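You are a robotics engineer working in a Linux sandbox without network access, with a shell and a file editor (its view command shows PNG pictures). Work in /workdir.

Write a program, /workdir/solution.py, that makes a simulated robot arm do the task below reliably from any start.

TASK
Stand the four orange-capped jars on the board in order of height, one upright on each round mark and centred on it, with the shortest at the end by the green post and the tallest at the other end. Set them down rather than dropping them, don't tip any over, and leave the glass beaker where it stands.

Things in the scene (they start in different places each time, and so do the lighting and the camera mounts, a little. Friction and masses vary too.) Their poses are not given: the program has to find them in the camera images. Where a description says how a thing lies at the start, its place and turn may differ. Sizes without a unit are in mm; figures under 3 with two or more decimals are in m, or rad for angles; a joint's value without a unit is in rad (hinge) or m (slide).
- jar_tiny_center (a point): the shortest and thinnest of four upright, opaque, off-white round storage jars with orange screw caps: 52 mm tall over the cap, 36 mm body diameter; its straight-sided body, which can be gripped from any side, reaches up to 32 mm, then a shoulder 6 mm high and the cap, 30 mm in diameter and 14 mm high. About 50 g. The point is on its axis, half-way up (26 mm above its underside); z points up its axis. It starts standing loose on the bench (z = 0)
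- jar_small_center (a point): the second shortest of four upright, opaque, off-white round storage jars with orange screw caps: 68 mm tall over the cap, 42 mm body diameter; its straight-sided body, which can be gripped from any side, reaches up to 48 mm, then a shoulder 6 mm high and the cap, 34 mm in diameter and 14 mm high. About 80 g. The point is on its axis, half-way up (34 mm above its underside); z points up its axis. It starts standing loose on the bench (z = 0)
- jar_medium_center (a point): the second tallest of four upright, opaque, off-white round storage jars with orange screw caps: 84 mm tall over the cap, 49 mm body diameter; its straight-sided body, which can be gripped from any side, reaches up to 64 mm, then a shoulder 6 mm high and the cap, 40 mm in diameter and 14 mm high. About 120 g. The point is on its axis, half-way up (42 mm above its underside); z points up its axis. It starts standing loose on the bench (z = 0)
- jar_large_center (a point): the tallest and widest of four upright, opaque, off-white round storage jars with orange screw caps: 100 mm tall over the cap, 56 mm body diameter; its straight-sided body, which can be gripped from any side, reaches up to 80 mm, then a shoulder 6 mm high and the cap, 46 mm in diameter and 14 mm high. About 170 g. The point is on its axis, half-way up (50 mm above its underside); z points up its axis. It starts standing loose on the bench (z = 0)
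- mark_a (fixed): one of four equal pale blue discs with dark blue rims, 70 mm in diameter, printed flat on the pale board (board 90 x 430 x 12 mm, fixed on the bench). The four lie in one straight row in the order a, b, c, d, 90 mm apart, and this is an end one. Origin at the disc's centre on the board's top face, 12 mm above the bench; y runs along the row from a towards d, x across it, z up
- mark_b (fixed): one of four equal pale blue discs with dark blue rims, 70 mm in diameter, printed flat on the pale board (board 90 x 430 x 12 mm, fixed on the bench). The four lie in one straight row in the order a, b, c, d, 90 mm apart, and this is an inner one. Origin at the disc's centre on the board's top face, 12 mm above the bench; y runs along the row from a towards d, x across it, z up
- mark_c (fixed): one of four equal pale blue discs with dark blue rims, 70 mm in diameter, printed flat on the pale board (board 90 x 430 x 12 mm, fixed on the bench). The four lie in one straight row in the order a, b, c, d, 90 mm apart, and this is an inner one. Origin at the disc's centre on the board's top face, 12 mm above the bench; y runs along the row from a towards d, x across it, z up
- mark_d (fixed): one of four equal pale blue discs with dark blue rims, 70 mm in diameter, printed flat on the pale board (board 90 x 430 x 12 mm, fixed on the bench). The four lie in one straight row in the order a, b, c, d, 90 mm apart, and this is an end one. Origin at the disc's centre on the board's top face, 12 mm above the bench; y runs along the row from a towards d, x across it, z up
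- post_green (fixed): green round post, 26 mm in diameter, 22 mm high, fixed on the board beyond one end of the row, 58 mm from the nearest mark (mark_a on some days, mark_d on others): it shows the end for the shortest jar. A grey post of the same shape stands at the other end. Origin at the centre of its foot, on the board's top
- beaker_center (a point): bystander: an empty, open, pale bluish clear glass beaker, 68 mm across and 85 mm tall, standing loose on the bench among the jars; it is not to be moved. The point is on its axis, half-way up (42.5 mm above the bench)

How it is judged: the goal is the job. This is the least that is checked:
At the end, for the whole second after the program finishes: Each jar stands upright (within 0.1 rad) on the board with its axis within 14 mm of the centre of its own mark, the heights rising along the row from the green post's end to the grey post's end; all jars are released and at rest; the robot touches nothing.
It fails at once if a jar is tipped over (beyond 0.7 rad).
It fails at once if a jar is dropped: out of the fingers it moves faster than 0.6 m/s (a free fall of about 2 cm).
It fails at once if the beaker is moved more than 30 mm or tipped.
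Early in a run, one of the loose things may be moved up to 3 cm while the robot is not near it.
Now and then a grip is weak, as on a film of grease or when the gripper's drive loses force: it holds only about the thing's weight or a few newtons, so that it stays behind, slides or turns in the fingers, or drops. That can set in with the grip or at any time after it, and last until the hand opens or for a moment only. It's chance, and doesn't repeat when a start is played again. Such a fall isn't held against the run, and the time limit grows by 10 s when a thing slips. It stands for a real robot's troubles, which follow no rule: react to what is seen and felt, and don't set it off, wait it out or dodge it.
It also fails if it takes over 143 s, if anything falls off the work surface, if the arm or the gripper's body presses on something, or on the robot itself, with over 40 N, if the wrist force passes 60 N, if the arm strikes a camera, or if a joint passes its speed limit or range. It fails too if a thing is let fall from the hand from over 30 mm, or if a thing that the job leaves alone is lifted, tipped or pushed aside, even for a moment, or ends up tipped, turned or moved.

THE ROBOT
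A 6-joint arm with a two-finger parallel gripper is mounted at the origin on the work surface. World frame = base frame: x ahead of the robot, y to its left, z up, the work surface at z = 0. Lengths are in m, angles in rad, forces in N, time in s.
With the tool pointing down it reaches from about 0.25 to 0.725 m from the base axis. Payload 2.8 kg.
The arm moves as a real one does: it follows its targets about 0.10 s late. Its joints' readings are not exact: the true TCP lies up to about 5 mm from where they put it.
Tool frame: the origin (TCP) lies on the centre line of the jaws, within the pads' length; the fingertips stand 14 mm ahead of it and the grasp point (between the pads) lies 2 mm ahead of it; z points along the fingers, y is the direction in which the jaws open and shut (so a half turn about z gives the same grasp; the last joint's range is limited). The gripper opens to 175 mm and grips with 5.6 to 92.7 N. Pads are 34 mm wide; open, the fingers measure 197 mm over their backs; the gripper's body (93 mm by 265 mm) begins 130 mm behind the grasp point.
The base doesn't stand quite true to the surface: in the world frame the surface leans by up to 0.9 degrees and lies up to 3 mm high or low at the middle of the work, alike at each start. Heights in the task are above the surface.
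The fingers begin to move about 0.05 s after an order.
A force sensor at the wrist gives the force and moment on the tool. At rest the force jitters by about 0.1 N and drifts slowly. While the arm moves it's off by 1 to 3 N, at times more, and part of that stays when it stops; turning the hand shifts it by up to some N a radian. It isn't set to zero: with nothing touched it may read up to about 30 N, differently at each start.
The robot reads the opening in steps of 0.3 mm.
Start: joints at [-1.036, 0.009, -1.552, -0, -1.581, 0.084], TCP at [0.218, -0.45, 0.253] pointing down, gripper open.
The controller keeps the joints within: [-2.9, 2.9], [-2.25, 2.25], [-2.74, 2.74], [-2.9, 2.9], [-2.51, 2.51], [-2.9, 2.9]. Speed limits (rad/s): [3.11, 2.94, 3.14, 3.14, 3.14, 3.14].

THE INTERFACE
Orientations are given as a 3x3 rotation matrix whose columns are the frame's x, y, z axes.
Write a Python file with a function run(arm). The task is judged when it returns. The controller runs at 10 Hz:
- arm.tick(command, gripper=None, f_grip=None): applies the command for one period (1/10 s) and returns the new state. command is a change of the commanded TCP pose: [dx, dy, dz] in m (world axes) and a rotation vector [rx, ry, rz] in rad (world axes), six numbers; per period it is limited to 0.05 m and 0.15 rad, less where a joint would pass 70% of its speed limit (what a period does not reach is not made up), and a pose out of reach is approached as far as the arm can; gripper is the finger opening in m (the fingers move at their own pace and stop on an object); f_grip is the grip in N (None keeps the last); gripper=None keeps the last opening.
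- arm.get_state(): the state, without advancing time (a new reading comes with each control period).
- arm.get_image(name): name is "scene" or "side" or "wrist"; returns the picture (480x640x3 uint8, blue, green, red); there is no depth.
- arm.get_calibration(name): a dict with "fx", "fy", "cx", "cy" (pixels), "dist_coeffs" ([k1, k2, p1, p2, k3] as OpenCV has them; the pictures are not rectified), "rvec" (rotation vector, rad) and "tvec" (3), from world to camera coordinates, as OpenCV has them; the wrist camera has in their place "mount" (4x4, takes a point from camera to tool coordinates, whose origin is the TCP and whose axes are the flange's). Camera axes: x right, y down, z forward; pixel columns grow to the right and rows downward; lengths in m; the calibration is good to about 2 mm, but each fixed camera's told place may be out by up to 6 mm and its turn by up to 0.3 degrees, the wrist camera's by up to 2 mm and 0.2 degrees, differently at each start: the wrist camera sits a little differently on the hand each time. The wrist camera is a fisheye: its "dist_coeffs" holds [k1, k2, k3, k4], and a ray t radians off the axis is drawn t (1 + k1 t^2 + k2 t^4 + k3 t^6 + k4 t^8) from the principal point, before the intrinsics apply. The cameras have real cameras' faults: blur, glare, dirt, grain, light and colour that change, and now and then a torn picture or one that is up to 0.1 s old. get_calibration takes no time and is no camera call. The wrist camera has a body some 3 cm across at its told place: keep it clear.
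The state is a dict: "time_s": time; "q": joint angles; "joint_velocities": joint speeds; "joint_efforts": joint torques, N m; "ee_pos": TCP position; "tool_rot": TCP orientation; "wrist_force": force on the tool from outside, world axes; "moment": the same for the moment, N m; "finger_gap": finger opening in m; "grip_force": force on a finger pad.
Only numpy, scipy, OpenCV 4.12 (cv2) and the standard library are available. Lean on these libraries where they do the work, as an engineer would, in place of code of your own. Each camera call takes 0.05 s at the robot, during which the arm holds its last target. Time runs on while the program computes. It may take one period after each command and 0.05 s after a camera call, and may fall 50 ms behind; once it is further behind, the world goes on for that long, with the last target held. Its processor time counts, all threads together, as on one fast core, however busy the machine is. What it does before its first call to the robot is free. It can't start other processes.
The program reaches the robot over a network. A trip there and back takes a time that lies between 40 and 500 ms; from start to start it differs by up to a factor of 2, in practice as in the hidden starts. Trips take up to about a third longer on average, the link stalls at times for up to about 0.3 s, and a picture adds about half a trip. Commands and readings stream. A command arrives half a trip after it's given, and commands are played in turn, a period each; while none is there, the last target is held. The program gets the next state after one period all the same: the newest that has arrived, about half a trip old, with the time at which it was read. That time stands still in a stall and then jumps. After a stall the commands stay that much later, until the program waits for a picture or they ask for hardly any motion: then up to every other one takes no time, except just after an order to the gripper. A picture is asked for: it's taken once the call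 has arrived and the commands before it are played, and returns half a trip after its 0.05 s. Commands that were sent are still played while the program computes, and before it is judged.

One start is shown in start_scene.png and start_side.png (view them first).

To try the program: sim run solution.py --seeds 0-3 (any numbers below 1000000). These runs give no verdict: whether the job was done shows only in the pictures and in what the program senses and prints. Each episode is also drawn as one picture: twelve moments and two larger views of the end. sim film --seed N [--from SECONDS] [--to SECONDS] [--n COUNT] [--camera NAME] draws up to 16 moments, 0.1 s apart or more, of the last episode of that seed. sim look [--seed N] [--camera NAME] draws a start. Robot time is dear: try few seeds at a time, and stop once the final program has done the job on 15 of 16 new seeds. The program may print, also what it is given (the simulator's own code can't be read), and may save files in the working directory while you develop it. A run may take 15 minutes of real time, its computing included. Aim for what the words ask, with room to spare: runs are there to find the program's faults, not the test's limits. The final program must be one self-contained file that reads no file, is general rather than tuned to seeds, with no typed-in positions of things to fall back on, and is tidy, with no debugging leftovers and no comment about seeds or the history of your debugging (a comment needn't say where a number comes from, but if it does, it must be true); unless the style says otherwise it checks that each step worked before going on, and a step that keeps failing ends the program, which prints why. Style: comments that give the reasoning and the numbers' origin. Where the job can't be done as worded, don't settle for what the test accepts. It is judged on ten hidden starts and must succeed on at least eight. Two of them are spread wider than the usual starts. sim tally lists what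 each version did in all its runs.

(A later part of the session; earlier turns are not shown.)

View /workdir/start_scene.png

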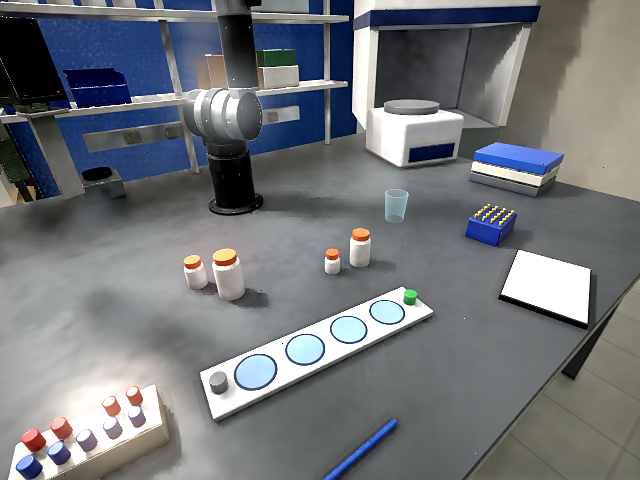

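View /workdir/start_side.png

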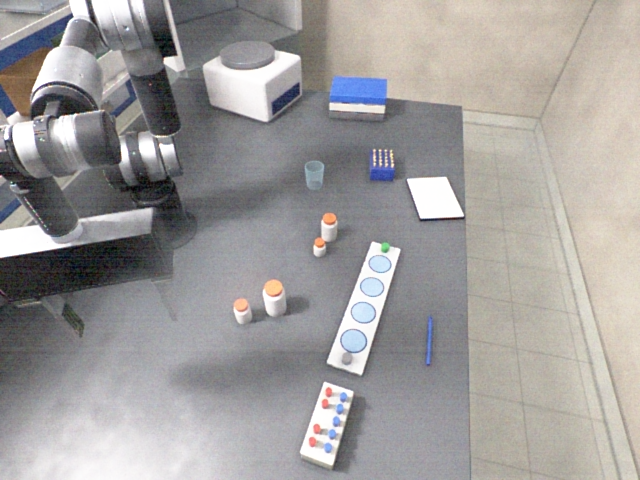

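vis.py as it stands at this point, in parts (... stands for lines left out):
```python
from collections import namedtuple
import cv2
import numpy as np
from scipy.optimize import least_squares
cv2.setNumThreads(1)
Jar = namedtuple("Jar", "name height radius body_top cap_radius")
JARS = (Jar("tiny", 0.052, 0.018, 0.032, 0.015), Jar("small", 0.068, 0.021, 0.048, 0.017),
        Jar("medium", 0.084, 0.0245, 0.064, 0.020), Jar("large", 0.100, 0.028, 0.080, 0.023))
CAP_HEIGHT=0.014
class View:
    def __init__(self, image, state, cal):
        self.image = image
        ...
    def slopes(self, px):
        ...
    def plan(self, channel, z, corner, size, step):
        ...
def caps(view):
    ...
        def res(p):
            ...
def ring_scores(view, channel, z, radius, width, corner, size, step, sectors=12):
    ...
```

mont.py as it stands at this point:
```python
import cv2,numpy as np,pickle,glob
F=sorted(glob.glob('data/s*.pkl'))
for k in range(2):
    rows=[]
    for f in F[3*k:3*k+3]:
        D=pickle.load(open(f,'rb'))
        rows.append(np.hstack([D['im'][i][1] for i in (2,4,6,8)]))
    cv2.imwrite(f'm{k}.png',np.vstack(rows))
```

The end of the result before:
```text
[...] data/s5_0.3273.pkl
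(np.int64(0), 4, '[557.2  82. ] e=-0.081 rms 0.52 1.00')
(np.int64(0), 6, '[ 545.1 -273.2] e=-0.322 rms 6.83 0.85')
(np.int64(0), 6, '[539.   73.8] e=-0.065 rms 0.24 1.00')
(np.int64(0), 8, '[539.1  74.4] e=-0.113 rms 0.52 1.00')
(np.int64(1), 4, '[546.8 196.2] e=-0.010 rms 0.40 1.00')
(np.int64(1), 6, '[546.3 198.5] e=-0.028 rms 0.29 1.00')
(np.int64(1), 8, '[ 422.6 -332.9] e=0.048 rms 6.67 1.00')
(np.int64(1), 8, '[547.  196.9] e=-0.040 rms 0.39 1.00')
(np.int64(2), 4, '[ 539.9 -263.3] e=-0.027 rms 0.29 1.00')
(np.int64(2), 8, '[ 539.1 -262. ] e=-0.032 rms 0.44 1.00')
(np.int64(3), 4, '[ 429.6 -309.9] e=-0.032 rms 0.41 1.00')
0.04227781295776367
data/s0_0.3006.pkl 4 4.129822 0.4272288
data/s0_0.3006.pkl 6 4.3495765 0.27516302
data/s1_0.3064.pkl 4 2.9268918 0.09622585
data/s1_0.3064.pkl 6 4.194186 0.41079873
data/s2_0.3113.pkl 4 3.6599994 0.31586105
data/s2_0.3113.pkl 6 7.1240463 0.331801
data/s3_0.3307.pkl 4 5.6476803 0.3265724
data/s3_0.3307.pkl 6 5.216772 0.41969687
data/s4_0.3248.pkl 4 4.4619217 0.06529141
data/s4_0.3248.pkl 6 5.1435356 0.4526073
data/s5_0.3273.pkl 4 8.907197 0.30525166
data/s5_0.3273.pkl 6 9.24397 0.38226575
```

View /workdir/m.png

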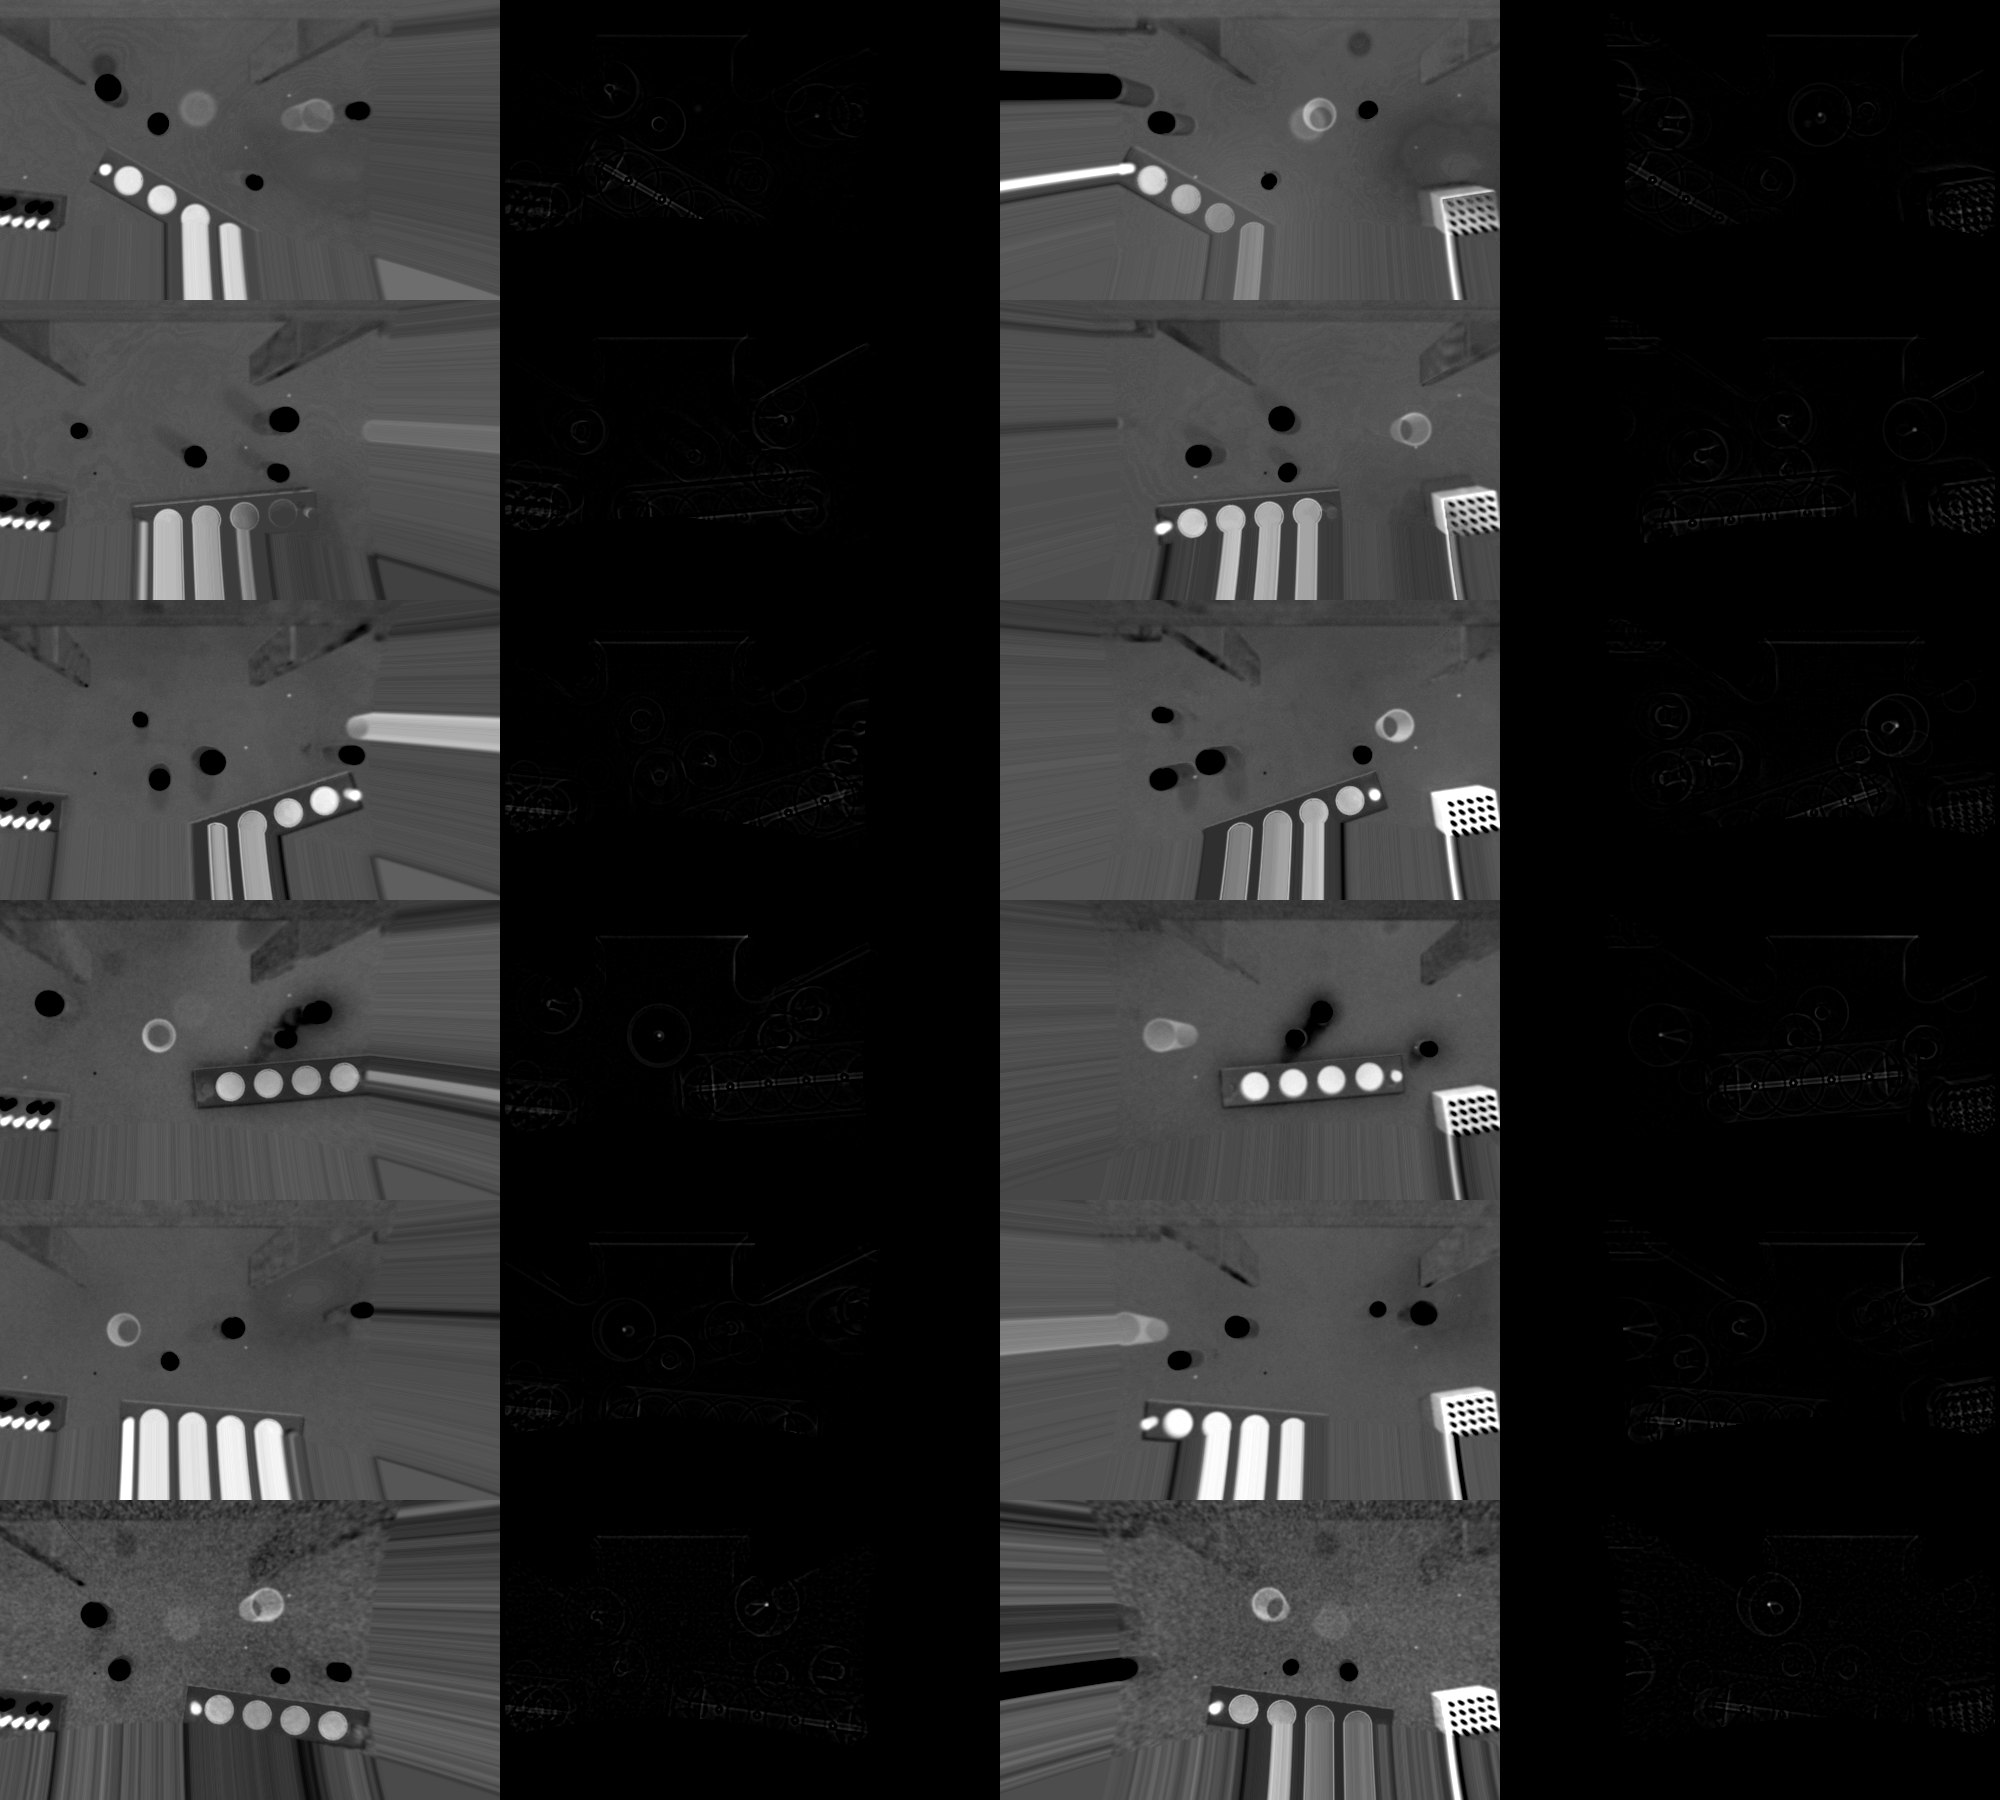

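```bash
cd /workdir; cat > solution.py <<'E'
"""Stand four jars on the board's marks in order of height, the shortest by the green post.

Everything is measured with the wrist camera: it is the sharpest of the three, and as it rides on
the hand, the arm's own position error (up to 5 mm) drops out of what it measures close by.

The hand always points down.  A jar is carried just high enough to clear the board and is steered
round the other things instead of over them, so that a jar which slips lands on its own base.
"""
from collections import namedtuple

import cv2
import numpy as np
from scipy.optimize import least_squares
from scipy.sparse.csgraph import dijkstra

cv2.setNumThreads(1)  # the processor time of all threads counts, so more of them gain nothing

# ---- Sizes from the task description (m) ----
Jar = namedtuple("Jar", "name height radius body_top cap_radius")
JARS = (Jar("tiny", 0.052, 0.018, 0.032, 0.015),
        Jar("small", 0.068, 0.021, 0.048, 0.017),
        Jar("medium", 0.084, 0.0245, 0.064, 0.020),
        Jar("large", 0.100, 0.028, 0.080, 0.023))
CAP_HEIGHT = 0.014
BOARD_HALF = np.array([0.215, 0.045])           # along and across the row
BOARD_HEIGHT = 0.012
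MARKS_ALONG = 0.090 * (np.arange(4) - 1.5)      # from the board's middle
POST_ALONG = MARKS_ALONG[-1] + 0.058
POST_RADIUS, POST_HEIGHT = 0.013, 0.022
BEAKER_RADIUS, BEAKER_HEIGHT = 0.034, 0.085
MAX_GAP = 0.175
FINGER_THICK = 0.011                            # (197 - 175) / 2
PAD_HALF = 0.017
TIP_AHEAD = 0.014                               # of the TCP
REACH = (0.27, 0.71)                            # a little inside the stated 0.25 to 0.725
PERIOD = 0.1

# ---- Measured in the wrist camera's pictures ----
MARK_RIM = 0.0335       # radius of the middle of a mark's dark rim
BODY_ROW = 350          # the gripper's body hides the rows below this one
CAP_EDGE_BIAS = 0.7     # px by which the colour edge lies inside a cap's true outline

# ---- Choices ----
LOOK_Z = 0.32           # TCP height for wide views: about 1 m of bench across the picture
TRAVEL_Z = 0.145        # fingertips 19 mm above the tallest jar standing on the board
LOW_LIFT = 0.024        # the board's 12 mm, and as much again for errors in height
HIGH_LIFT = 0.130       # over everything; only for a jar that has no way round
JAW_ROOM = 0.012        # on each side of a jar, when the hand comes down round it
GRIP_FORCE = 15.0       # N: several times the heaviest jar's 1.7 N, yet light enough for a jar
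                        # pressed on the board to slide in the pads below the 60 N wrist limit
BUMP_FORCE = 12.0       # N: well above the sensor's 1 to 3 N of error in motion
TOUCH_FORCE = 4.0       # N: above that error too, which is small at creeping speed
FREE_SPEED, CARRY_SPEED, CREEP_SPEED = 0.40, 0.16, 0.015    # peak speeds, m/s
TURN_SPEED = 1.3        # rad/s: under the controller's 0.15 rad a period
MAX_TWIST = 1.9         # rad of hand yaw from straight outward: covers every jaw direction
CENTRED = 0.006         # a jar seen further from its mark is set again (14 mm is allowed)
MAX_TRIES = 4           # for each jar
TIME_LIMIT = 143.0


class Setback(Exception):
    """A step did not work, but the jar can be tried again."""


class GiveUp(Exception):
    """The job cannot go on."""


def unit(angle):
    return np.stack([np.cos(angle), np.sin(angle)], axis=-1)


def heading(vector):
    return np.arctan2(vector[1], vector[0])


def wrap(angle):
    return (angle + np.pi) % (2 * np.pi) - np.pi


# ======================================= Seeing =======================================

class View:
    """A wrist picture and the place from which it was taken."""

    def __init__(self, image, state, calibration):
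        c, mount = calibration, np.asarray(calibration["mount"])
        self.K = np.array([[c["fx"], 0, c["cx"]], [0, c["fy"], c["cy"]], [0, 0, 1.0]])
        self.D = np.asarray(c["dist_coeffs"], float)
        self.tcp, tool = np.asarray(state["ee_pos"]), np.asarray(state["tool_rot"])
        self.R = tool @ mount[:3, :3]
        self.eye = self.tcp + tool @ mount[:3, 3]
        self.blue, self.green, self.red = cv2.split(
            cv2.GaussianBlur(image.astype(np.float32), (0, 0), 0.8))

        # The pixels that the hand does not hide; the fingers are boxes grown by 2 mm.
        self.clear = np.zeros(image.shape[:2], np.uint8)
        self.clear[3:BODY_ROW, 3:-3] = 1
        half_gap = state["finger_gap"] / 2
        for side in (-1, 1):
            box = np.array([[x, side * (half_gap + y), z]
                            for x in (-PAD_HALF - 0.002, PAD_HALF + 0.002)
                            for y in (-0.002, FINGER_THICK + 0.002)
                            for z in (TIP_AHEAD + 0.002, -0.05, -0.13)])
            outline = cv2.convexHull(self.pixels(self.tcp + box @ tool.T).astype(np.int32))
            cv2.fillConvexPoly(self.clear, outline, 0)

    def pixels(self, points):
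        local = (points.reshape(1, -1, 3) - self.eye) @ self.R
        px = cv2.fisheye.projectPoints(local, np.zeros(3), np.zeros(3), self.K, self.D)[0]
        return px.reshape(points.shape[:-1] + (2,)).astype(np.float32)

    def slopes(self, px):
        """The pixels' rays, as sideways run for each metre of descent."""
        flat = cv2.fisheye.undistortPoints(px.astype(float)[None], self.K, self.D)[0]
        rays = np.c_[flat, np.ones(len(flat))] @ self.R.T
        return rays[:, :2] / -rays[:, 2:]

    def at_height(self, slope, z):
        return self.eye[:2] + slope * (self.eye[2] - z)

    def top_down(self, channel, z, grid):
        """The channel and the clear mask redrawn on the level plane at height z."""
        f = (self.eye[2] - z) / grid.step
        cx, cy = (self.eye[:2] - grid.corner) / grid.step
        maps = cv2.fisheye.initUndistortRectifyMap(
            self.K, self.D, np.diag([1.0, -1, -1]) @ self.R,
            np.array([[f, 0, cx], [0, -f, cy], [0, 0, 1]]), grid.size, cv2.CV_32FC1)
        return (cv2.remap(channel, *maps, cv2.INTER_LINEAR, borderMode=cv2.BORDER_REPLICATE),
                cv2.remap(self.clear, *maps, cv2.INTER_NEAREST))

    def darkness(self):
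        """Red shows the blue rims best; its logarithm makes the contrast independent of light."""
        return -np.log(self.red + 20)


class Grid:
    """Points on the bench, 2 mm apart: columns along x, rows along y."""
    step = 0.002

    def __init__(self, low, high):
        self.corner = np.asarray(low, float)
        self.size = tuple(int(n) for n in (np.asarray(high) - self.corner) / self.step)
        self.points = self.corner + self.step * np.stack(
            np.meshgrid(*map(np.arange, self.size)), axis=-1)

    def sample(self, values, points):
        cells = ((points - self.corner) / self.step).astype(np.float32)
        return cv2.remap(values, cells, None, cv2.INTER_LINEAR)


WORKSPACE = Grid((0.15, -0.62), (0.80, 0.62))   # what the hand can reach ahead of the base

Cap = namedtuple("Cap", "slope size")           # ray to the top's centre; radius / depth


def find_caps(view):
    """Every orange blob that has the outline of an upright cap."""
    # Red minus blue keeps a cap apart from the grey surroundings even when glare has bleached
    # it.  Asking for some green as well rules out red things.
    warmth = view.red - view.blue
    warmth -= np.median(warmth[:BODY_ROW:8, ::8])
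    orange = ((warmth > 22) & (view.green - view.blue > 0.12 * warmth)
              & (view.red > view.green) & (view.clear > 0)).astype(np.uint8)
    caps = []
    # A bright cap can bloom into its surroundings; the stricter mask cuts that off.
    for mask in (orange & (warmth > 60), orange):
        mask = cv2.morphologyEx(mask, cv2.MORPH_OPEN, np.ones((5, 5)))
        count, labels, stats, centres = cv2.connectedComponentsWithStats(mask)
        for i in range(1, count):
            area = stats[i, cv2.CC_STAT_AREA]
            if area < 150:      # half of the smallest cap in a wide view
                continue
            level = np.percentile(warmth[labels == i], 40)
            cap = fit_cap(view, np.minimum(warmth, level), centres[i], np.sqrt(area / np.pi))
            if cap and all(np.linalg.norm(cap.slope - c.slope) > c.size for c in caps):
                caps.append(cap)
    return caps


def fit_cap(view, warmth, centre, radius):
    """Fit a cap to the colour edge round a blob; None if it is mostly hidden or misshapen."""
    spokes = unit(np.linspace(0, 2 * np.pi, 60, endpoint=False))
    px = (centre + spokes[:, None] * np.arange(0.35 * radius, 1.6 * radius, 0.25)[:, None])
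    px = px.astype(np.float32)
    profiles = cv2.remap(warmth, px, None, cv2.INTER_LINEAR, borderMode=cv2.BORDER_REPLICATE)
    fall = cv2.GaussianBlur(np.gradient(profiles, axis=1), (13, 1), 2.5)
    edge = px[np.arange(len(px)), fall.argmin(axis=1)]
    clear = cv2.erode(view.clear, np.ones((5, 5)))
    seen = cv2.remap(clear, edge[None], None, cv2.INTER_NEAREST)[0] > 0
    if seen.mean() < 0.5:
        return None
    rays, focal = view.slopes(edge[seen]), view.K[0, 0]
    # Seen from above, the cap's side sweeps the top's circle a little towards the camera's foot.
    # The depth is taken from the apparent size and an average cap, which is near enough here.
    sweep = CAP_HEIGHT / (np.mean([j.cap_radius for j in JARS]) * focal / radius)

    def misfit(p):
        t = np.clip(rays @ p[:2] / (p[:2] @ p[:2] + 1e-9), 1 - sweep, 1)
        return focal * (np.linalg.norm(rays - t[:, None] * p[:2], axis=1) - t * p[2])

    fit = least_squares(misfit, np.r_[rays.mean(axis=0), radius / focal],
                        loss="cauchy", f_scale=0.7, max_nfev=25)
    if np.percentile(np.abs(fit.fun), 75) > 0.7 + 0.015 * radius:   # good fits: 0.2 to 0.7 px
        return None
    return Cap(fit.x[:2], fit.x[2] + CAP_EDGE_BIAS / focal)


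def ring_votes(view, channel, z, radius, contrast, grid):
    """For each grid point, the share of a circle round it on which the channel has a thin ridge.

    Each of 12 sectors has one vote at most, so a strong straight edge cannot pass for a ring.
    """
    plan, clear = view.top_down(channel, z, grid)
    n = int(radius / grid.step) + 4
    y, x = np.mgrid[-n:n + 1, -n:n + 1] * grid.step
    off = (np.hypot(x, y) - radius) / 0.002     # the rims are 2 to 3 mm wide
    ridge = (1 - off ** 2) * np.exp(-off ** 2 / 2)
    sector = np.floor(np.arctan2(y, x) / (np.pi / 6)) % 12
    votes = np.zeros_like(plan)
    for s in range(12):
        crest, flanks = (np.maximum(sign * ridge, 0) * (sector == s) for sign in (1, -1))
        kernel = crest / crest.sum() - flanks / flanks.sum()
        seen = cv2.filter2D(clear, -1, crest / crest.sum(), borderType=cv2.BORDER_CONSTANT)
        votes += np.tanh(cv2.filter2D(plan, -1, kernel) / contrast) * seen
    return votes / 12


def beaker_votes(view, z, grid):
    """The glass shows best at its rim, which is both brighter and more cyan than the bench."""
    cyan = (view.blue + view.green) / 2 - view.red
    return ring_votes(view, cyan + 0.4 * view.green, z, BEAKER_RADIUS - 0.001, 3.0, grid)


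def fit_mark(view, guess):
    """Centre (x, y) of the mark near guess (x, y, z), from as little as a quarter of its rim."""
    spokes = unit(np.linspace(0, 2 * np.pi, 72, endpoint=False))
    flat = guess[:2] + spokes[:, None] * (MARK_RIM + np.arange(-0.011, 0.011, 0.00025))[:, None]
    px = view.pixels(np.dstack([flat, np.full(flat.shape[:2], guess[2])]))
    profiles = cv2.GaussianBlur(cv2.remap(view.darkness(), px, None, cv2.INTER_LINEAR), (9, 1), 2)
    # Darker than both sides, 3 mm away: true of the rim, but not of an edge or a shadow.
    ridge = profiles[:, 12:-12] - np.maximum(profiles[:, :-24], profiles[:, 24:])
    crest = profiles[:, 12:-12] - (profiles[:, :-24] + profiles[:, 24:]) / 2
    rows, best = np.arange(len(spokes)), np.where(ridge > 0.05, crest, 0).argmax(axis=1)
    clear = cv2.remap(cv2.erode(view.clear, np.ones((7, 7))), px, None, cv2.INTER_NEAREST)
    rim = flat[rows, best + 12][(ridge[rows, best] > 0.05) & (clear[rows, best + 12] > 0)]
    if len(rim) < 18:
        return None
    fit = least_squares(lambda c: 1000 * (np.linalg.norm(rim - c, axis=1) - MARK_RIM),
                        guess[:2], loss="cauchy", f_scale=0.5, x_scale=0.001)
    return fit.x if np.sum(np.abs(fit.fun) < 0.8) >= 18 else None


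class Board:
    """The board's pose; 'along' points from the green post to the grey one."""

    def __init__(self, x, y, angle, top=BOARD_HEIGHT, rise=0.0):
        self.pose = np.array([x, y, angle, top, rise])
        self.centre, self.along, self.across = self.pose[:2], unit(angle), unit(angle + np.pi / 2)
        self.marks = self.centre + np.outer(MARKS_ALONG, self.along)
        self.posts = self.centre + np.outer([-POST_ALONG, POST_ALONG], self.along)

    def top(self, xy):
        return self.pose[3] + self.pose[4] * ((xy - self.centre) @ self.along)

    def distance(self, xy):
        """From points to the board's outline; negative on the board."""
        out = np.abs((xy - self.centre) @ np.c_[self.along, self.across]) - BOARD_HALF
        return np.linalg.norm(np.maximum(out, 0), axis=-1) + np.minimum(out.max(axis=-1), 0)

    def floor(self, xy):
        """Height of whatever a thing at xy stands on."""
        return self.top(xy) - (BOARD_HEIGHT if self.distance(xy) > 0 else 0)


def find_board(views):
    """Find the row of four rims, refine it and see which end is green; None if any step fails."""
    votes = np.max([ring_votes(v, v.darkness(), BOARD_HEIGHT, MARK_RIM, 0.12, WORKSPACE)
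                    for v in views], axis=0)
    votes = cv2.dilate(votes, np.ones((3, 3)))  # the height, and so the pitch, is not exact yet
    seed = WORKSPACE.points.reshape(-1, 2)[votes.argmax()]
    # The best ring is one of the marks: try it as an end and as an inner one, in all directions.
    angles = np.arange(0, 2 * np.pi, 0.005)
    rows = [(seed + unit(angles)[:, None] * (MARKS_ALONG - MARKS_ALONG[k])[:, None]) for k in (0, 1)]
    rows = np.concatenate(rows)
    scores = WORKSPACE.sample(votes, rows)
    best = scores.sum(axis=1).argmax()
    if scores[best].min() < 0.4:
        return None
    rough = Board(*rows[best].mean(axis=0), heading(rows[best][3] - rows[best][0]))

    # The marks' known pitch and their parallax give the board's height and its rise along the row.
    sightings = [(v, k, fit_mark(v, np.r_[mark, BOARD_HEIGHT]))
                 for v in views for k, mark in enumerate(rough.marks)]
    sightings = [(v, k, (xy - v.eye[:2]) / (v.eye[2] - BOARD_HEIGHT))
                 for v, k, xy in sightings if xy is not None]
    if len({k for _, k, _ in sightings}) < 3:
        return None

    def misfit(pose):
        b = Board(*pose)
        errors = [v.at_height(slope, b.top(b.marks[k])) - b.marks[k] for v, k, slope in sightings]
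        return 1000 * np.r_[np.ravel(errors), 0.1 * pose[4]]    # a rise of 0.01 costs as 1 mm does

    x, y, angle, top, rise = least_squares(misfit, rough.pose, loss="soft_l1").x
    board = Board(x, y, angle, top, rise)

    greenness = np.zeros(2)
    for v in views:
        px = v.pixels(np.c_[board.posts, board.top(board.posts) + POST_HEIGHT])[None]
        green = cv2.blur(v.green - np.maximum(v.red, v.blue), (7, 7)) * v.clear
        greenness = np.maximum(greenness, cv2.remap(green, px, None, cv2.INTER_NEAREST)[0])
    if abs(greenness[0] - greenness[1]) < 15:
        return None
    return board if greenness[0] > greenness[1] else Board(x, y, angle + np.pi, top, -rise)


class Scene:
    """Where things were last seen."""

    def __init__(self, board):
        self.board = board
        self.jars = {}
        self.beaker = None

    def identify(self, view, cap):
        """(jar, position, size error): the jars' caps look 15 % or more apart in size."""
        options = []
        for jar in JARS:
            z = self.board.floor(view.at_height(cap.slope, jar.height)) + jar.height
            error = abs(np.log(cap.size * (view.eye[2] - z) / jar.cap_radius))
            options.append((jar, view.at_height(cap.slope, z), error))
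        return min(options, key=lambda option: option[2])

    def update_jars(self, views):
        """Take each jar from the view that sees it most squarely; return the jars seen."""
        found = []
        for view in views:
            for cap in find_caps(view):
                jar, xy, error = self.identify(view, cap)
                if error < 0.075:
                    found.append((np.linalg.norm(cap.slope) + 5 * error, jar, xy))
        seen = {}
        for _, jar, xy in sorted(found, key=lambda f: f[0]):
            if jar not in seen and all(np.linalg.norm(xy - p) > 0.035 for p in seen.values()):
                seen[jar] = xy
        self.jars.update(seen)
        return set(seen)

    def update_beaker(self, views):
        """Search round its last place, or everywhere if it has none; return whether it was seen."""
        known = self.beaker is not None
        grid = Grid(self.beaker - 0.085, self.beaker + 0.085) if known else WORKSPACE
        z = self.board.floor(grid.points.mean(axis=(0, 1))) + BEAKER_HEIGHT
        votes = [cv2.dilate(beaker_votes(v, z, grid), np.ones((2, 2))) for v in views]
        # A lens flare can look like the rim, but not at the same place in several views.
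        score = (np.max(votes, axis=0) + np.sum(np.maximum(votes, 0), axis=0)) / 2
        score[self.board.distance(grid.points) < BEAKER_RADIUS / 2] = 0
        for jar, xy in self.jars.items():
            score[np.linalg.norm(grid.points - xy, axis=-1) < jar.radius + BEAKER_RADIUS / 2] = 0
        if score.max() < 0.5:
            return False
        self.beaker = grid.points.reshape(-1, 2)[score.argmax()]
        return True

    def obstacles(self, jar):
        """Centres and radii of everything that stands up, apart from this jar."""
        discs = [(*xy, other.radius) for other, xy in self.jars.items() if other != jar]
        discs += [(*xy, POST_RADIUS) for xy in self.board.posts]
        discs = np.array(discs + [(*self.beaker, BEAKER_RADIUS)])
        return discs[:, :2], discs[:, 2]

    def mark(self, jar):
        return self.board.marks[JARS.index(jar)]

    def miss(self, jar):
        return np.linalg.norm(self.jars[jar] - self.mark(jar))


# ====================================== Planning ======================================

Route = namedtuple("Route", "cost points lift")


def plan_route(scene, jar):
    """The cheapest chain of straight legs from the jar to its mark; costs are in metres of way."""
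    start, goal = scene.jars[jar], scene.mark(jar)
    centres, radii = scene.obstacles(jar)
    radii = radii + np.hypot(jar.radius + FINGER_THICK, PAD_HALF)   # the hand, at any yaw
    low, high = np.minimum(start, goal) - 0.14, np.maximum(start, goal) + 0.14
    lattice = np.mgrid[low[0]:high[0]:0.028, low[1]:high[1]:0.028].reshape(2, -1).T
    beside = goal + np.outer([-1, 1], scene.board.across) * (BOARD_HALF[1] + jar.radius + 0.006)
    nodes = np.r_[beside, lattice]
    distance = np.linalg.norm(nodes, axis=1)
    nodes = np.r_[[start, goal], nodes[(distance > REACH[0] + 0.03) & (distance < REACH[1])]]

    legs = nodes[None] - nodes[:, None]
    length = np.linalg.norm(legs, axis=-1) + 1e-9
    cost = length + 0.10        # a stop and a turn take about as long as 0.1 m of way
    for k, (centre, radius) in enumerate(zip(centres, radii)):
        to_centre = (centre - nodes)[:, None]
        t = np.clip(np.sum(to_centre * legs, axis=-1) / length ** 2, 0, 1)
        room = np.linalg.norm(to_centre - t[..., None] * legs, axis=-1) - radius
        cost += 0.5 * np.clip(1 - room / 0.045, 0, None) ** 2
        # A post is close to the end marks by design; there a leg need only come no closer.
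        needed = np.full_like(room, 0.008)
        if np.any(np.all(centre == scene.board.posts, axis=1)):
            needed[:] = min(0.008, room[0, 0] - 0.001, room[1, 1] - 0.001)
        cost[room < needed] = np.inf
    # A jar that slipped over the board's edge would topple, so keep that stretch short.
    for t in (np.arange(12) + 0.5) / 12:
        cost += 3 * length / 12 * (scene.board.distance(nodes[:, None] + t * legs) < jar.radius)

    total, previous = dijkstra(cost, indices=1, return_predecessors=True)
    if not np.isfinite(total[0]):
        return Route(10 + length[0, 1], [start, goal], HIGH_LIFT)
    chain = [0]
    while chain[-1] != 1:
        chain.append(previous[chain[-1]])
    return Route(total[0], list(nodes[chain]), LOW_LIFT)


def finger_room(scene, jar, xy, yaws):
    """Least distance from the opened fingers, round a jar at xy, to anything else; for each yaw."""
    centres, radii = scene.obstacles(jar)
    x = np.abs(unit(yaws) @ (centres - xy).T) - PAD_HALF
    y = np.abs(unit(yaws + np.pi / 2) @ (centres - xy).T) - (jar.radius + JAW_ROOM + FINGER_THICK)
    return (np.hypot(np.maximum(x, 0), np.maximum(y, 0)) - radii).min(axis=1)


def jaw_yaw(scene, jar, xy, preferred):
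    """The yaw nearest to the preferred one that leaves the opened fingers 20 mm, or all there is."""
    yaws = np.r_[preferred, heading(xy) + np.linspace(-MAX_TWIST, MAX_TWIST, 77)]
    room = finger_room(scene, jar, xy, yaws)
    best = np.argmax(np.minimum(room, 0.020) - 0.003 * np.abs(yaws - preferred))
    return yaws[best], room[best]


def leg_yaw(start, end, current):
    """A yaw with the jaws in line with the leg: a jar that sinks to the bench is then pushed
    along between flat pads, where it cannot turn over as it could about the jaws' axis."""
    yaws = heading(end - start) + np.pi / 2 + np.pi * np.arange(-2, 2)
    twist = np.maximum(np.abs(yaws - heading(start)), np.abs(yaws - heading(end)))
    return yaws[np.argmin(np.abs(yaws - current) + 10 * np.maximum(twist - MAX_TWIST, 0))]


# ======================================= Moving =======================================

class Hand:
    """The arm, as a hand that points down and has a position and a yaw."""

    def __init__(self, arm):
        self.arm = arm
        self.calibration = arm.get_calibration("wrist")
        self.state = arm.get_state()
        # The commanded pose.  It has to be kept here, as the state lags behind the commands.
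        self.position, self.yaw = self.measured()
        self.held_gap = None

    def measured(self):
        q = self.state["q"]
        rough = q[0] - q[5]     # the yaw of a hand that points down, without the wrap at pi
        yaw = rough + wrap(heading(np.asarray(self.state["tool_rot"])[:2, 0]) - rough)
        return np.array(self.state["ee_pos"]), yaw

    def force(self):
        return np.array(self.state["wrist_force"])

    def step(self, shift=(0.0, 0.0, 0.0), turn=0.0, gap=None):
        self.state = self.arm.tick([*shift, 0.0, 0.0, turn], gap, GRIP_FORCE)
        self.position = self.position + shift
        self.yaw += turn

    def check(self, rest_force):
        """Raise if the hand has run into something or the jar has left the pads."""
        if np.linalg.norm(self.force() - rest_force) > BUMP_FORCE:
            raise Setback("the hand ran into something")
        if self.held_gap is not None and abs(self.state["finger_gap"] - self.held_gap) > 0.002:
            raise Setback("the jar slipped in the fingers")

    def move(self, xy=None, z=None, yaw=None, speed=FREE_SPEED, gap=None, guarded=True):
        """Go in a straight line with a smooth start and stop, and wait until the arm is there."""
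        target = np.r_[self.position[:2] if xy is None else xy, self.position[2] if z is None else z]
        yaw = self.yaw if yaw is None else yaw
        rest_force = self.force()
        for _ in range(3):
            shift, turn = target - self.position, yaw - self.yaw
            distance = np.linalg.norm(shift)
            # A half cosine peaks at pi/2 times its mean speed; the root keeps it under 1.2 m/s^2.
            seconds = max(np.pi / 2 * distance / speed, np.pi / 2 * abs(turn) / TURN_SPEED,
                          2 * np.sqrt(distance), PERIOD)
            phase = np.linspace(0, np.pi, int(np.ceil(seconds / PERIOD)) + 1)
            shares = np.diff(-np.cos(phase) / 2)
            # 1.5 s of waiting covers the servo's lag, the slowest trip and a stall.
            for i, share in enumerate(np.r_[shares, np.zeros(15)]):
                self.step(share * shift, share * turn, gap)
                if guarded:
                    self.check(rest_force)
                if i >= len(shares) and self.arrived():
                    return
            # The controller cut a command short and does not make it up: go on from where it is.
            self.position, self.yaw = self.measured()
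        raise GiveUp(f"the arm cannot get to {np.round(target, 3)}")

    def arrived(self):
        position, yaw = self.measured()
        return (np.linalg.norm(position - self.position) < 0.002 and abs(yaw - self.yaw) < 0.02
                and np.max(np.abs(self.state["joint_velocities"])) < 0.04)

    def look(self):
        image = self.arm.get_image("wrist")
        self.state = self.arm.get_state()
        return View(image, self.state, self.calibration)

    def grip(self, jar):
        """Close gently on the jar; the opening that results shows whether it is the right one."""
        for gap in np.arange(self.state["finger_gap"], 2 * jar.radius - 0.004, -0.007):
            self.step(gap=gap)
        # Stop 10 mm inside the body, so that the fingers stay apart if the jar drops out.
        for _ in range(15):
            before = self.state
            self.step(gap=2 * jar.radius - 0.010)
            gap = self.state["finger_gap"]
            if (self.state["time_s"] > before["time_s"] and self.state["grip_force"] > 0.5
                    and abs(gap - before["finger_gap"]) < 0.0004):
                break
        if abs(gap - 2 * jar.radius) > 0.0028:      # the diameters are at least 6 mm apart
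            raise Setback(f"the fingers closed to {1000 * gap:.1f} mm")
        self.held_gap = gap

    def release(self, jar):
        self.held_gap = None
        gap = 2 * (jar.radius + JAW_ROOM)
        for _ in range(25):
            self.step(gap=gap)
            if self.state["finger_gap"] > gap - 0.003:
                return
        raise GiveUp("the fingers do not open")

    def touch_down(self, z):
        """Lower the jar, expected to land with the TCP at z, until the wrist feels it standing."""
        if self.position[2] > z + 0.010:
            self.move(z=z + 0.008, speed=CARRY_SPEED)
        rest_force = self.force()
        # After the last step, wait for its reading to come back.
        for shift in [CREEP_SPEED * PERIOD] * int((self.position[2] - z + 0.010)
                                                  / (CREEP_SPEED * PERIOD)) + [0.0] * 8:
            self.step((0.0, 0.0, -shift))
            if self.force()[2] - rest_force[2] > TOUCH_FORCE:
                return True
        return False


# ======================================= The job =======================================

class Job:
    def __init__(self, arm):
        self.hand = Hand(arm)
        self.scene = None

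    def look_at(self, xy):
        """A wide view with xy near its middle; the camera sits 73 mm outward of the TCP."""
        bearing = heading(xy)
        distance = np.clip(np.linalg.norm(xy) - 0.04, 0.33, 0.58)
        self.hand.move(distance * unit(bearing), LOOK_Z, bearing, gap=MAX_GAP)
        return self.hand.look()

    def survey(self):
        """Sweep the reach in overlapping views, with more of them if something is still missing."""
        views = []
        for sweep in (((0.52, -0.55), (0.58, 0.0), (0.52, 0.55)),
                      ((0.44, 0.9), (0.40, 0.3), (0.40, -0.3), (0.44, -0.9)),
                      ((0.62, -0.4), (0.50, 0.0), (0.62, 0.4))):
            views += [self.look_at(distance * unit(bearing)) for distance, bearing in sweep]
            board = self.scene.board if self.scene else find_board(views)
            if board is None:
                missing = "the board and its green post"
                continue
            self.scene = Scene(board)
            if len(self.scene.update_jars(views)) < len(JARS):
                missing = "all four jars standing upright"
            elif not self.scene.update_beaker(views):
                missing = "the beaker"
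            else:
                return
        raise GiveUp(f"cannot find {missing}")

    def refresh(self, view):
        seen = self.scene.update_jars([view])
        self.scene.update_beaker([view])
        return seen

    def pick(self, jar):
        """Measure the jar from just above it and grip it; return its route."""
        hand, scene = self.hand, self.scene
        for _ in range(3):
            xy, route = scene.jars[jar], plan_route(scene, jar)
            yaw, _ = jaw_yaw(scene, jar, xy, leg_yaw(*route.points[:2], hand.yaw))
            hand.move(xy, TRAVEL_Z, yaw, gap=MAX_GAP)
            if jar in self.refresh(hand.look()) and np.linalg.norm(scene.jars[jar] - xy) < 0.04:
                break
        else:
            raise Setback("it is not where it was seen")
        xy, route = scene.jars[jar], plan_route(scene, jar)
        yaw, room = jaw_yaw(scene, jar, xy, hand.yaw)
        if room < 0.004:
            raise Setback("there is no room for the fingers")
        hand.move(xy, yaw=yaw, gap=2 * (jar.radius + JAW_ROOM))
        hand.release(jar)
        hand.move(z=scene.board.floor(xy) + grip_height(jar), speed=0.2)
        hand.grip(jar)
        return route

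    def held_cap(self, jar):
        """A view, and the cap as seen in it between the fingers."""
        for _ in range(3):      # a picture may be torn
            view = self.hand.look()
            z = view.tcp[2] - grip_height(jar) + jar.height
            for cap in find_caps(view):
                offset = view.at_height(cap.slope, z) - view.tcp[:2]
                if np.linalg.norm(offset) < 0.02:
                    return view, cap, offset
        raise Setback("it is no longer in the fingers")

    def carry(self, jar, route):
        """Take the gripped jar to its mark, checking at each stop that it sits as it did."""
        hand, board = self.hand, self.scene.board
        _, first_cap, first_offset = self.held_cap(jar)
        first_yaw = hand.yaw

        def check_grip():
            view, cap, offset = self.held_cap(jar)
            sunk = jar.cap_radius * (1 / cap.size - 1 / first_cap.size)
            seat, first_seat = offset @ unit(hand.yaw), first_offset @ unit(first_yaw)
            print(f"   t {hand.state['time_s']:.1f} sunk {sunk*1e3:.1f} seat {seat*1e3:.1f} {first_seat*1e3:.1f} {offset@unit(hand.yaw+np.pi/2)*1e3:.1f} gf {hand.state['grip_force']:.1f}")#DBG
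            if sunk > 0.005 or abs(seat - first_seat) > 0.004:
                raise Setback("the jar slipped in the fingers")
            return view, offset

        def height(xy):
            return board.top(xy) - BOARD_HEIGHT + route.lift + grip_height(jar)

        hand.move(z=height(route.points[0]), speed=CARRY_SPEED)
        view, offset = check_grip()
        for start, end in zip(route.points, route.points[1:]):
            if np.linalg.norm(end - start) > 0.02:
                hand.move(yaw=leg_yaw(start, end, hand.yaw))
            hand.move(end, height(end), speed=CARRY_SPEED)
            view, offset = check_grip()
        mark = self.scene.mark(jar)
        yaw, _ = jaw_yaw(self.scene, jar, mark, hand.yaw)
        if yaw != hand.yaw or route.lift > LOW_LIFT:
            hand.move(yaw=yaw)
            hand.move(z=height(mark) - route.lift + LOW_LIFT, speed=CARRY_SPEED)
            view, offset = check_grip()
        # The rim and the cap are in the same picture, so the errors of arm and camera cancel.
        seen = fit_mark(view, np.r_[mark, board.top(mark)])
        print("   mark corr", None if seen is None else np.round((seen - mark) * 1e3, 1))#DBG
        hand.move((mark if seen is None else seen) - offset, speed=CARRY_SPEED)

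    def put_down(self, jar):
        """Stand the jar where the hand is, let go and rise; return whether the landing was felt."""
        hand = self.hand
        landed = False
        if hand.held_gap is not None:
            z = self.scene.board.floor(hand.position[:2]) + grip_height(jar)
            landed = hand.touch_down(z)
            print(f"   touch {landed} {(hand.state['ee_pos'][2]-z)*1e3:.1f} at {np.round(hand.position[:2],3)}")#DBG
            self.scene.jars[jar] = hand.position[:2].copy()
        hand.release(jar)
        hand.move(z=max(TRAVEL_Z, hand.position[2]), speed=0.25, guarded=False)
        return landed

    def transfer(self, jar):
        try:
            route = self.pick(jar)
            print(f"{self.hand.state['time_s']:.1f} {jar.name} gap {self.hand.held_gap*1e3:.1f} route {route.cost:.2f} {np.round(route.points,3).tolist()} lift {route.lift} beaker {np.round(self.scene.beaker,3)}")#DBG
            self.carry(jar, route)
            self.put_down(jar)
        except Setback as setback:
            print(f"{jar.name} jar: {setback}")
            self.hand.held_gap = None
            self.put_down(jar)

    def run(self):
        self.survey()
        print("board", np.round(self.scene.board.pose, 4), {j.name: np.round(p, 3).tolist() for j, p in self.scene.jars.items()}, self.scene.beaker)#DBG
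        tries = dict.fromkeys(JARS, 0)
        while True:
            scene = self.scene
            left = [jar for jar in JARS if scene.miss(jar) > CENTRED]
            if not left:
                break
            jar = min(left, key=lambda j: plan_route(scene, j).cost)
            self.refresh(self.look_at((scene.jars[jar] + scene.mark(jar)) / 2))
            tries[jar] += 1
            if tries[jar] > MAX_TRIES:
                raise GiveUp(f"the {jar.name} jar is not on its mark after {MAX_TRIES} tries")
            self.transfer(jar)
        seen = self.refresh(self.look_at(scene.board.centre))
        print(self.hand.state["time_s"], {j.name: round(scene.miss(j) * 1e3, 1) for j in seen}, scene.beaker)


def grip_height(jar):
    """TCP height above the jar's base: 45 mm of pad on the body, but the tips 12 mm off the bench."""
    return max(jar.body_top - 0.045, 0.012) + TIP_AHEAD


def run(arm):
    try:
        Job(arm).run()
    except (GiveUp, Setback) as reason:
        print(f"Stopped: {reason}")
E
cat > t4.py <<'E'
from solution import *
import pickle,glob,time
np.set_printoptions(precision=4,suppress=True)
for f in sorted(glob.glob('data/s*.pkl')):
    D=pickle.load(open(f,'rb')); print(f)
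    V=[View(D['im'][i][1],D['im'][i][2],D['cal']['wrist']) for i in (4,6,8)]
    t=time.process_time(); b=find_board(V); t1=time.process_time()
    if b is None: print('no board'); continue
    s=Scene(b); s.update_jars(V); t2=time.process_time(); ok=s.update_beaker(V); t3=time.process_time()
    print(b.pose,{j.name:p for j,p in s.jars.items()},s.beaker)
    for v in V:
        sc=beaker_votes(v,.085,WORKSPACE); d=np.linalg.norm(WORKSPACE.points-s.beaker,axis=-1)
        print('  beaker %.2f other %.2f'%(sc[d<.008].max(),sc[(d>.02)&(b.distance(WORKSPACE.points)>.017)].max()),[(s.identify(v,c)[0].name,round(s.identify(v,c)[2],3)) for c in find_caps(v)])
    t4=time.process_time()
    for j in s.jars: r=plan_route(s,j); print('  ',j.name,round(r.cost,2),np.round(r.points,3).tolist())
    print(t1-t,t2-t1,t3-t2,time.process_time()-t4)
E
python3 t4.py
```

```text
data/s0_0.3006.pkl
[ 0.641  -0.1363  1.0577  0.011  -0.0015] {'medium': array([ 0.4459, -0.1835]), 'tiny': array([0.5713, 0.027 ]), 'small': array([0.4164, 0.2395]), 'large': array([ 0.3762, -0.2827])} [0.43  0.138]
  beaker 0.58 other 0.66 [('medium', np.float64(0.006)), ('large', np.float64(0.012)), ('tiny', np.float64(0.038))]
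  beaker 0.71 other 0.74 [('medium', np.float64(0.028)), ('small', np.float64(0.025)), ('tiny', np.float64(0.004))]
  beaker 0.48 other 0.29 [('tiny', np.float64(0.031))]
   medium 0.67 [[0.446, -0.183], [0.586, -0.071], [0.663, -0.097]]
   tiny 1.01 [[0.571, 0.027], [0.575, -0.254]]
   small 1.18 [[0.416, 0.24], [0.304, 0.217], [0.332, 0.021], [0.619, -0.175]]
   large 1.82 [[0.376, -0.283], [0.292, -0.087], [0.628, -0.059], [0.707, -0.019]]
0.8392705299999998 0.07205040400000007 0.7212102840000001 0.5908519129999994
data/s1_0.3064.pkl
[ 0.6637 -0.0274  1.6584  0.0092 -0.003 ] {'medium': array([ 0.5136, -0.1083]), 'small': array([0.5486, 0.0709]), 'large': array([0.4377, 0.0638]), 'tiny': array([ 0.4597, -0.3567])} [0.46 0.33]
  beaker 0.00 other 0.63 [('medium', np.float64(0.016)), ('tiny', np.float64(0.004)), ('large', np.float64(0.008)), ('small', np.float64(0.042))]
  beaker 0.70 other 0.74 [('small', np.float64(0.01)), ('medium', np.float64(0.016)), ('large', np.float64(0.011))]
  beaker 0.51 other 0.56 [('small', np.float64(0.007)), ('medium', np.float64(0.011)), ('large', np.float64(0.023))]
   medium 0.53 [[0.514, -0.108], [0.66, 0.017]]
   small 0.61 [[0.549, 0.071], [0.668, -0.072]]
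   large 1.92 [[0.438, 0.064], [0.438, 0.008], [0.606, -0.02], [0.652, 0.107]]
   tiny 0.98 [[0.46, -0.357], [0.607, -0.168], [0.675, -0.162]]
0.8933540190000002 0.12034726599999956 0.768140292 0.2086416550000001
data/s2_0.3113.pkl
[0.6669 0.0794 5.035  0.0057 0.0069] {'tiny': array([ 0.4346, -0.2234]), 'medium': array([ 0.5601, -0.1817]), 'small': array([0.5112, 0.2288]), 'large': array([ 0.5229, -0.0766])} [0.45  0.296]
  beaker 0.00 other 0.68 [('medium', np.float64(0.008)), ('large', np.float64(0.005)), ('tiny', np.float64(0.016)), ('small', np.float64(0.084))]
  beaker 0.94 other 0.58 [('medium', np.float64(0.041)), ('large', np.float64(0.01)), ('small', np.float64(0.021)), ('tiny', np.float64(0.054))]
  beaker 0.47 other 0.49 [('medium', np.float64(0.001)), ('large', np.float64(0.022)), ('small', np.float64(0.05))]
   tiny 1.2 [[0.435, -0.223], [0.379, -0.055], [0.624, 0.207]]
   medium 0.79 [[0.56, -0.182], [0.588, -0.182], [0.681, 0.037]]
   small 0.77 [[0.511, 0.229], [0.584, 0.099], [0.653, 0.122]]
   large 0.97 [[0.523, -0.077], [0.71, -0.049]]
0.9568030599999995 0.16913686800000072 0.98132354 0.44538379699999986
data/s3_0.3307.pkl
[0.578  0.1188 4.7978 0.0075 0.0122] {'medium': array([0.4217, 0.1423]), 'small': array([0.4761, 0.0854]), 'tiny': array([0.4995, 0.3772]), 'large': array([ 0.408 , -0.3968])} [ 0.47 -0.18]
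  beaker 0.70 other 0.73 [('small', np.float64(0.045)), ('medium', np.float64(0.033)), ('large', np.float64(0.028))]
  beaker 0.85 other 0.66 [('tiny', np.float64(0.006)), ('small', np.float64(0.016)), ('medium', np.float64(0.003))]
  beaker 0.50 other 0.47 [('small', np.float64(0.015)), ('large', np.float64(0.091))]
   medium 1.19 [[0.422, 0.142], [0.478, 0.186], [0.562, 0.158], [0.582, 0.074]]
   small 0.66 [[0.476, 0.085], [0.574, 0.164]]
   tiny 0.94 [[0.5, 0.377], [0.444, 0.253], [0.566, 0.253]]
   large 1.47 [[0.408, -0.397], [0.324, -0.089], [0.59, -0.016]]
1.0757612739999995 0.12740644000000145 0.8448038419999992 0.38443507099999863
data/s4_0.3248.pkl
[ 0.6866 -0.0604  1.4778  0.0085 -0.008 ] {'small': array([ 0.5242, -0.1595]), 'tiny': array([0.4123, 0.2646]), 'medium': array([ 0.4524, -0.0311]), 'large': array([0.4253, 0.3461])} [ 0.458 -0.252]
  beaker 0.62 other 0.61 [('small', np.float64(0.015)), ('medium', np.float64(0.029))]
  beaker 0.49 other 0.74 [('small', np.float64(0.06)), ('medium', np.float64(0.002)), ('tiny', np.float64(0.002)), ('large', np.float64(0.009))]
  beaker 0.64 other 0.41 [('small', np.float64(0.021)), ('medium', np.float64(0.033))]
   small 0.48 [[0.524, -0.159], [0.682, -0.105]]
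   tiny 1.31 [[0.412, 0.265], [0.674, -0.195]]
   medium 0.58 [[0.452, -0.031], [0.691, -0.016]]
   large 1.53 [[0.425, 0.346], [0.509, 0.326], [0.62, 0.081], [0.699, 0.074]]
0.9837495779999994 0.12742030300000096 0.9117519689999991 0.4680988320000026
data/s5_0.3273.pkl
[ 0.6617  0.091   1.432   0.0092 -0.0061] {'tiny': array([0.5391, 0.0738]), 'medium': array([ 0.54  , -0.2633]), 'large': array([ 0.4295, -0.3101]), 'small': array([0.5466, 0.1987])} [0.408 0.036]
  beaker 0.96 other 0.66 [('medium', np.float64(0.013)), ('tiny', np.float64(0.006)), ('large', np.float64(0.005)), ('small', np.float64(0.085))]
  beaker 0.85 other 0.66 [('small', np.float64(0.033)), ('tiny', np.float64(0.012)), ('medium', np.float64(0.045))]
  beaker 0.55 other 0.50 [('small', np.float64(0.036)), ('medium', np.float64(0.017)), ('tiny', np.float64(0.039))]
   tiny 0.77 [[0.539, 0.074], [0.643, -0.043]]
   medium 1.29 [[0.54, -0.263], [0.54, -0.067], [0.668, 0.136]]
   large 2.25 [[0.429, -0.31], [0.429, -0.17], [0.653, 0.054], [0.68, 0.225]]
   small 0.67 [[0.547, 0.199], [0.655, 0.046]]
1.045106268999998 0.18047090600000004 0.9548439990000013 0.5942593439999975
```

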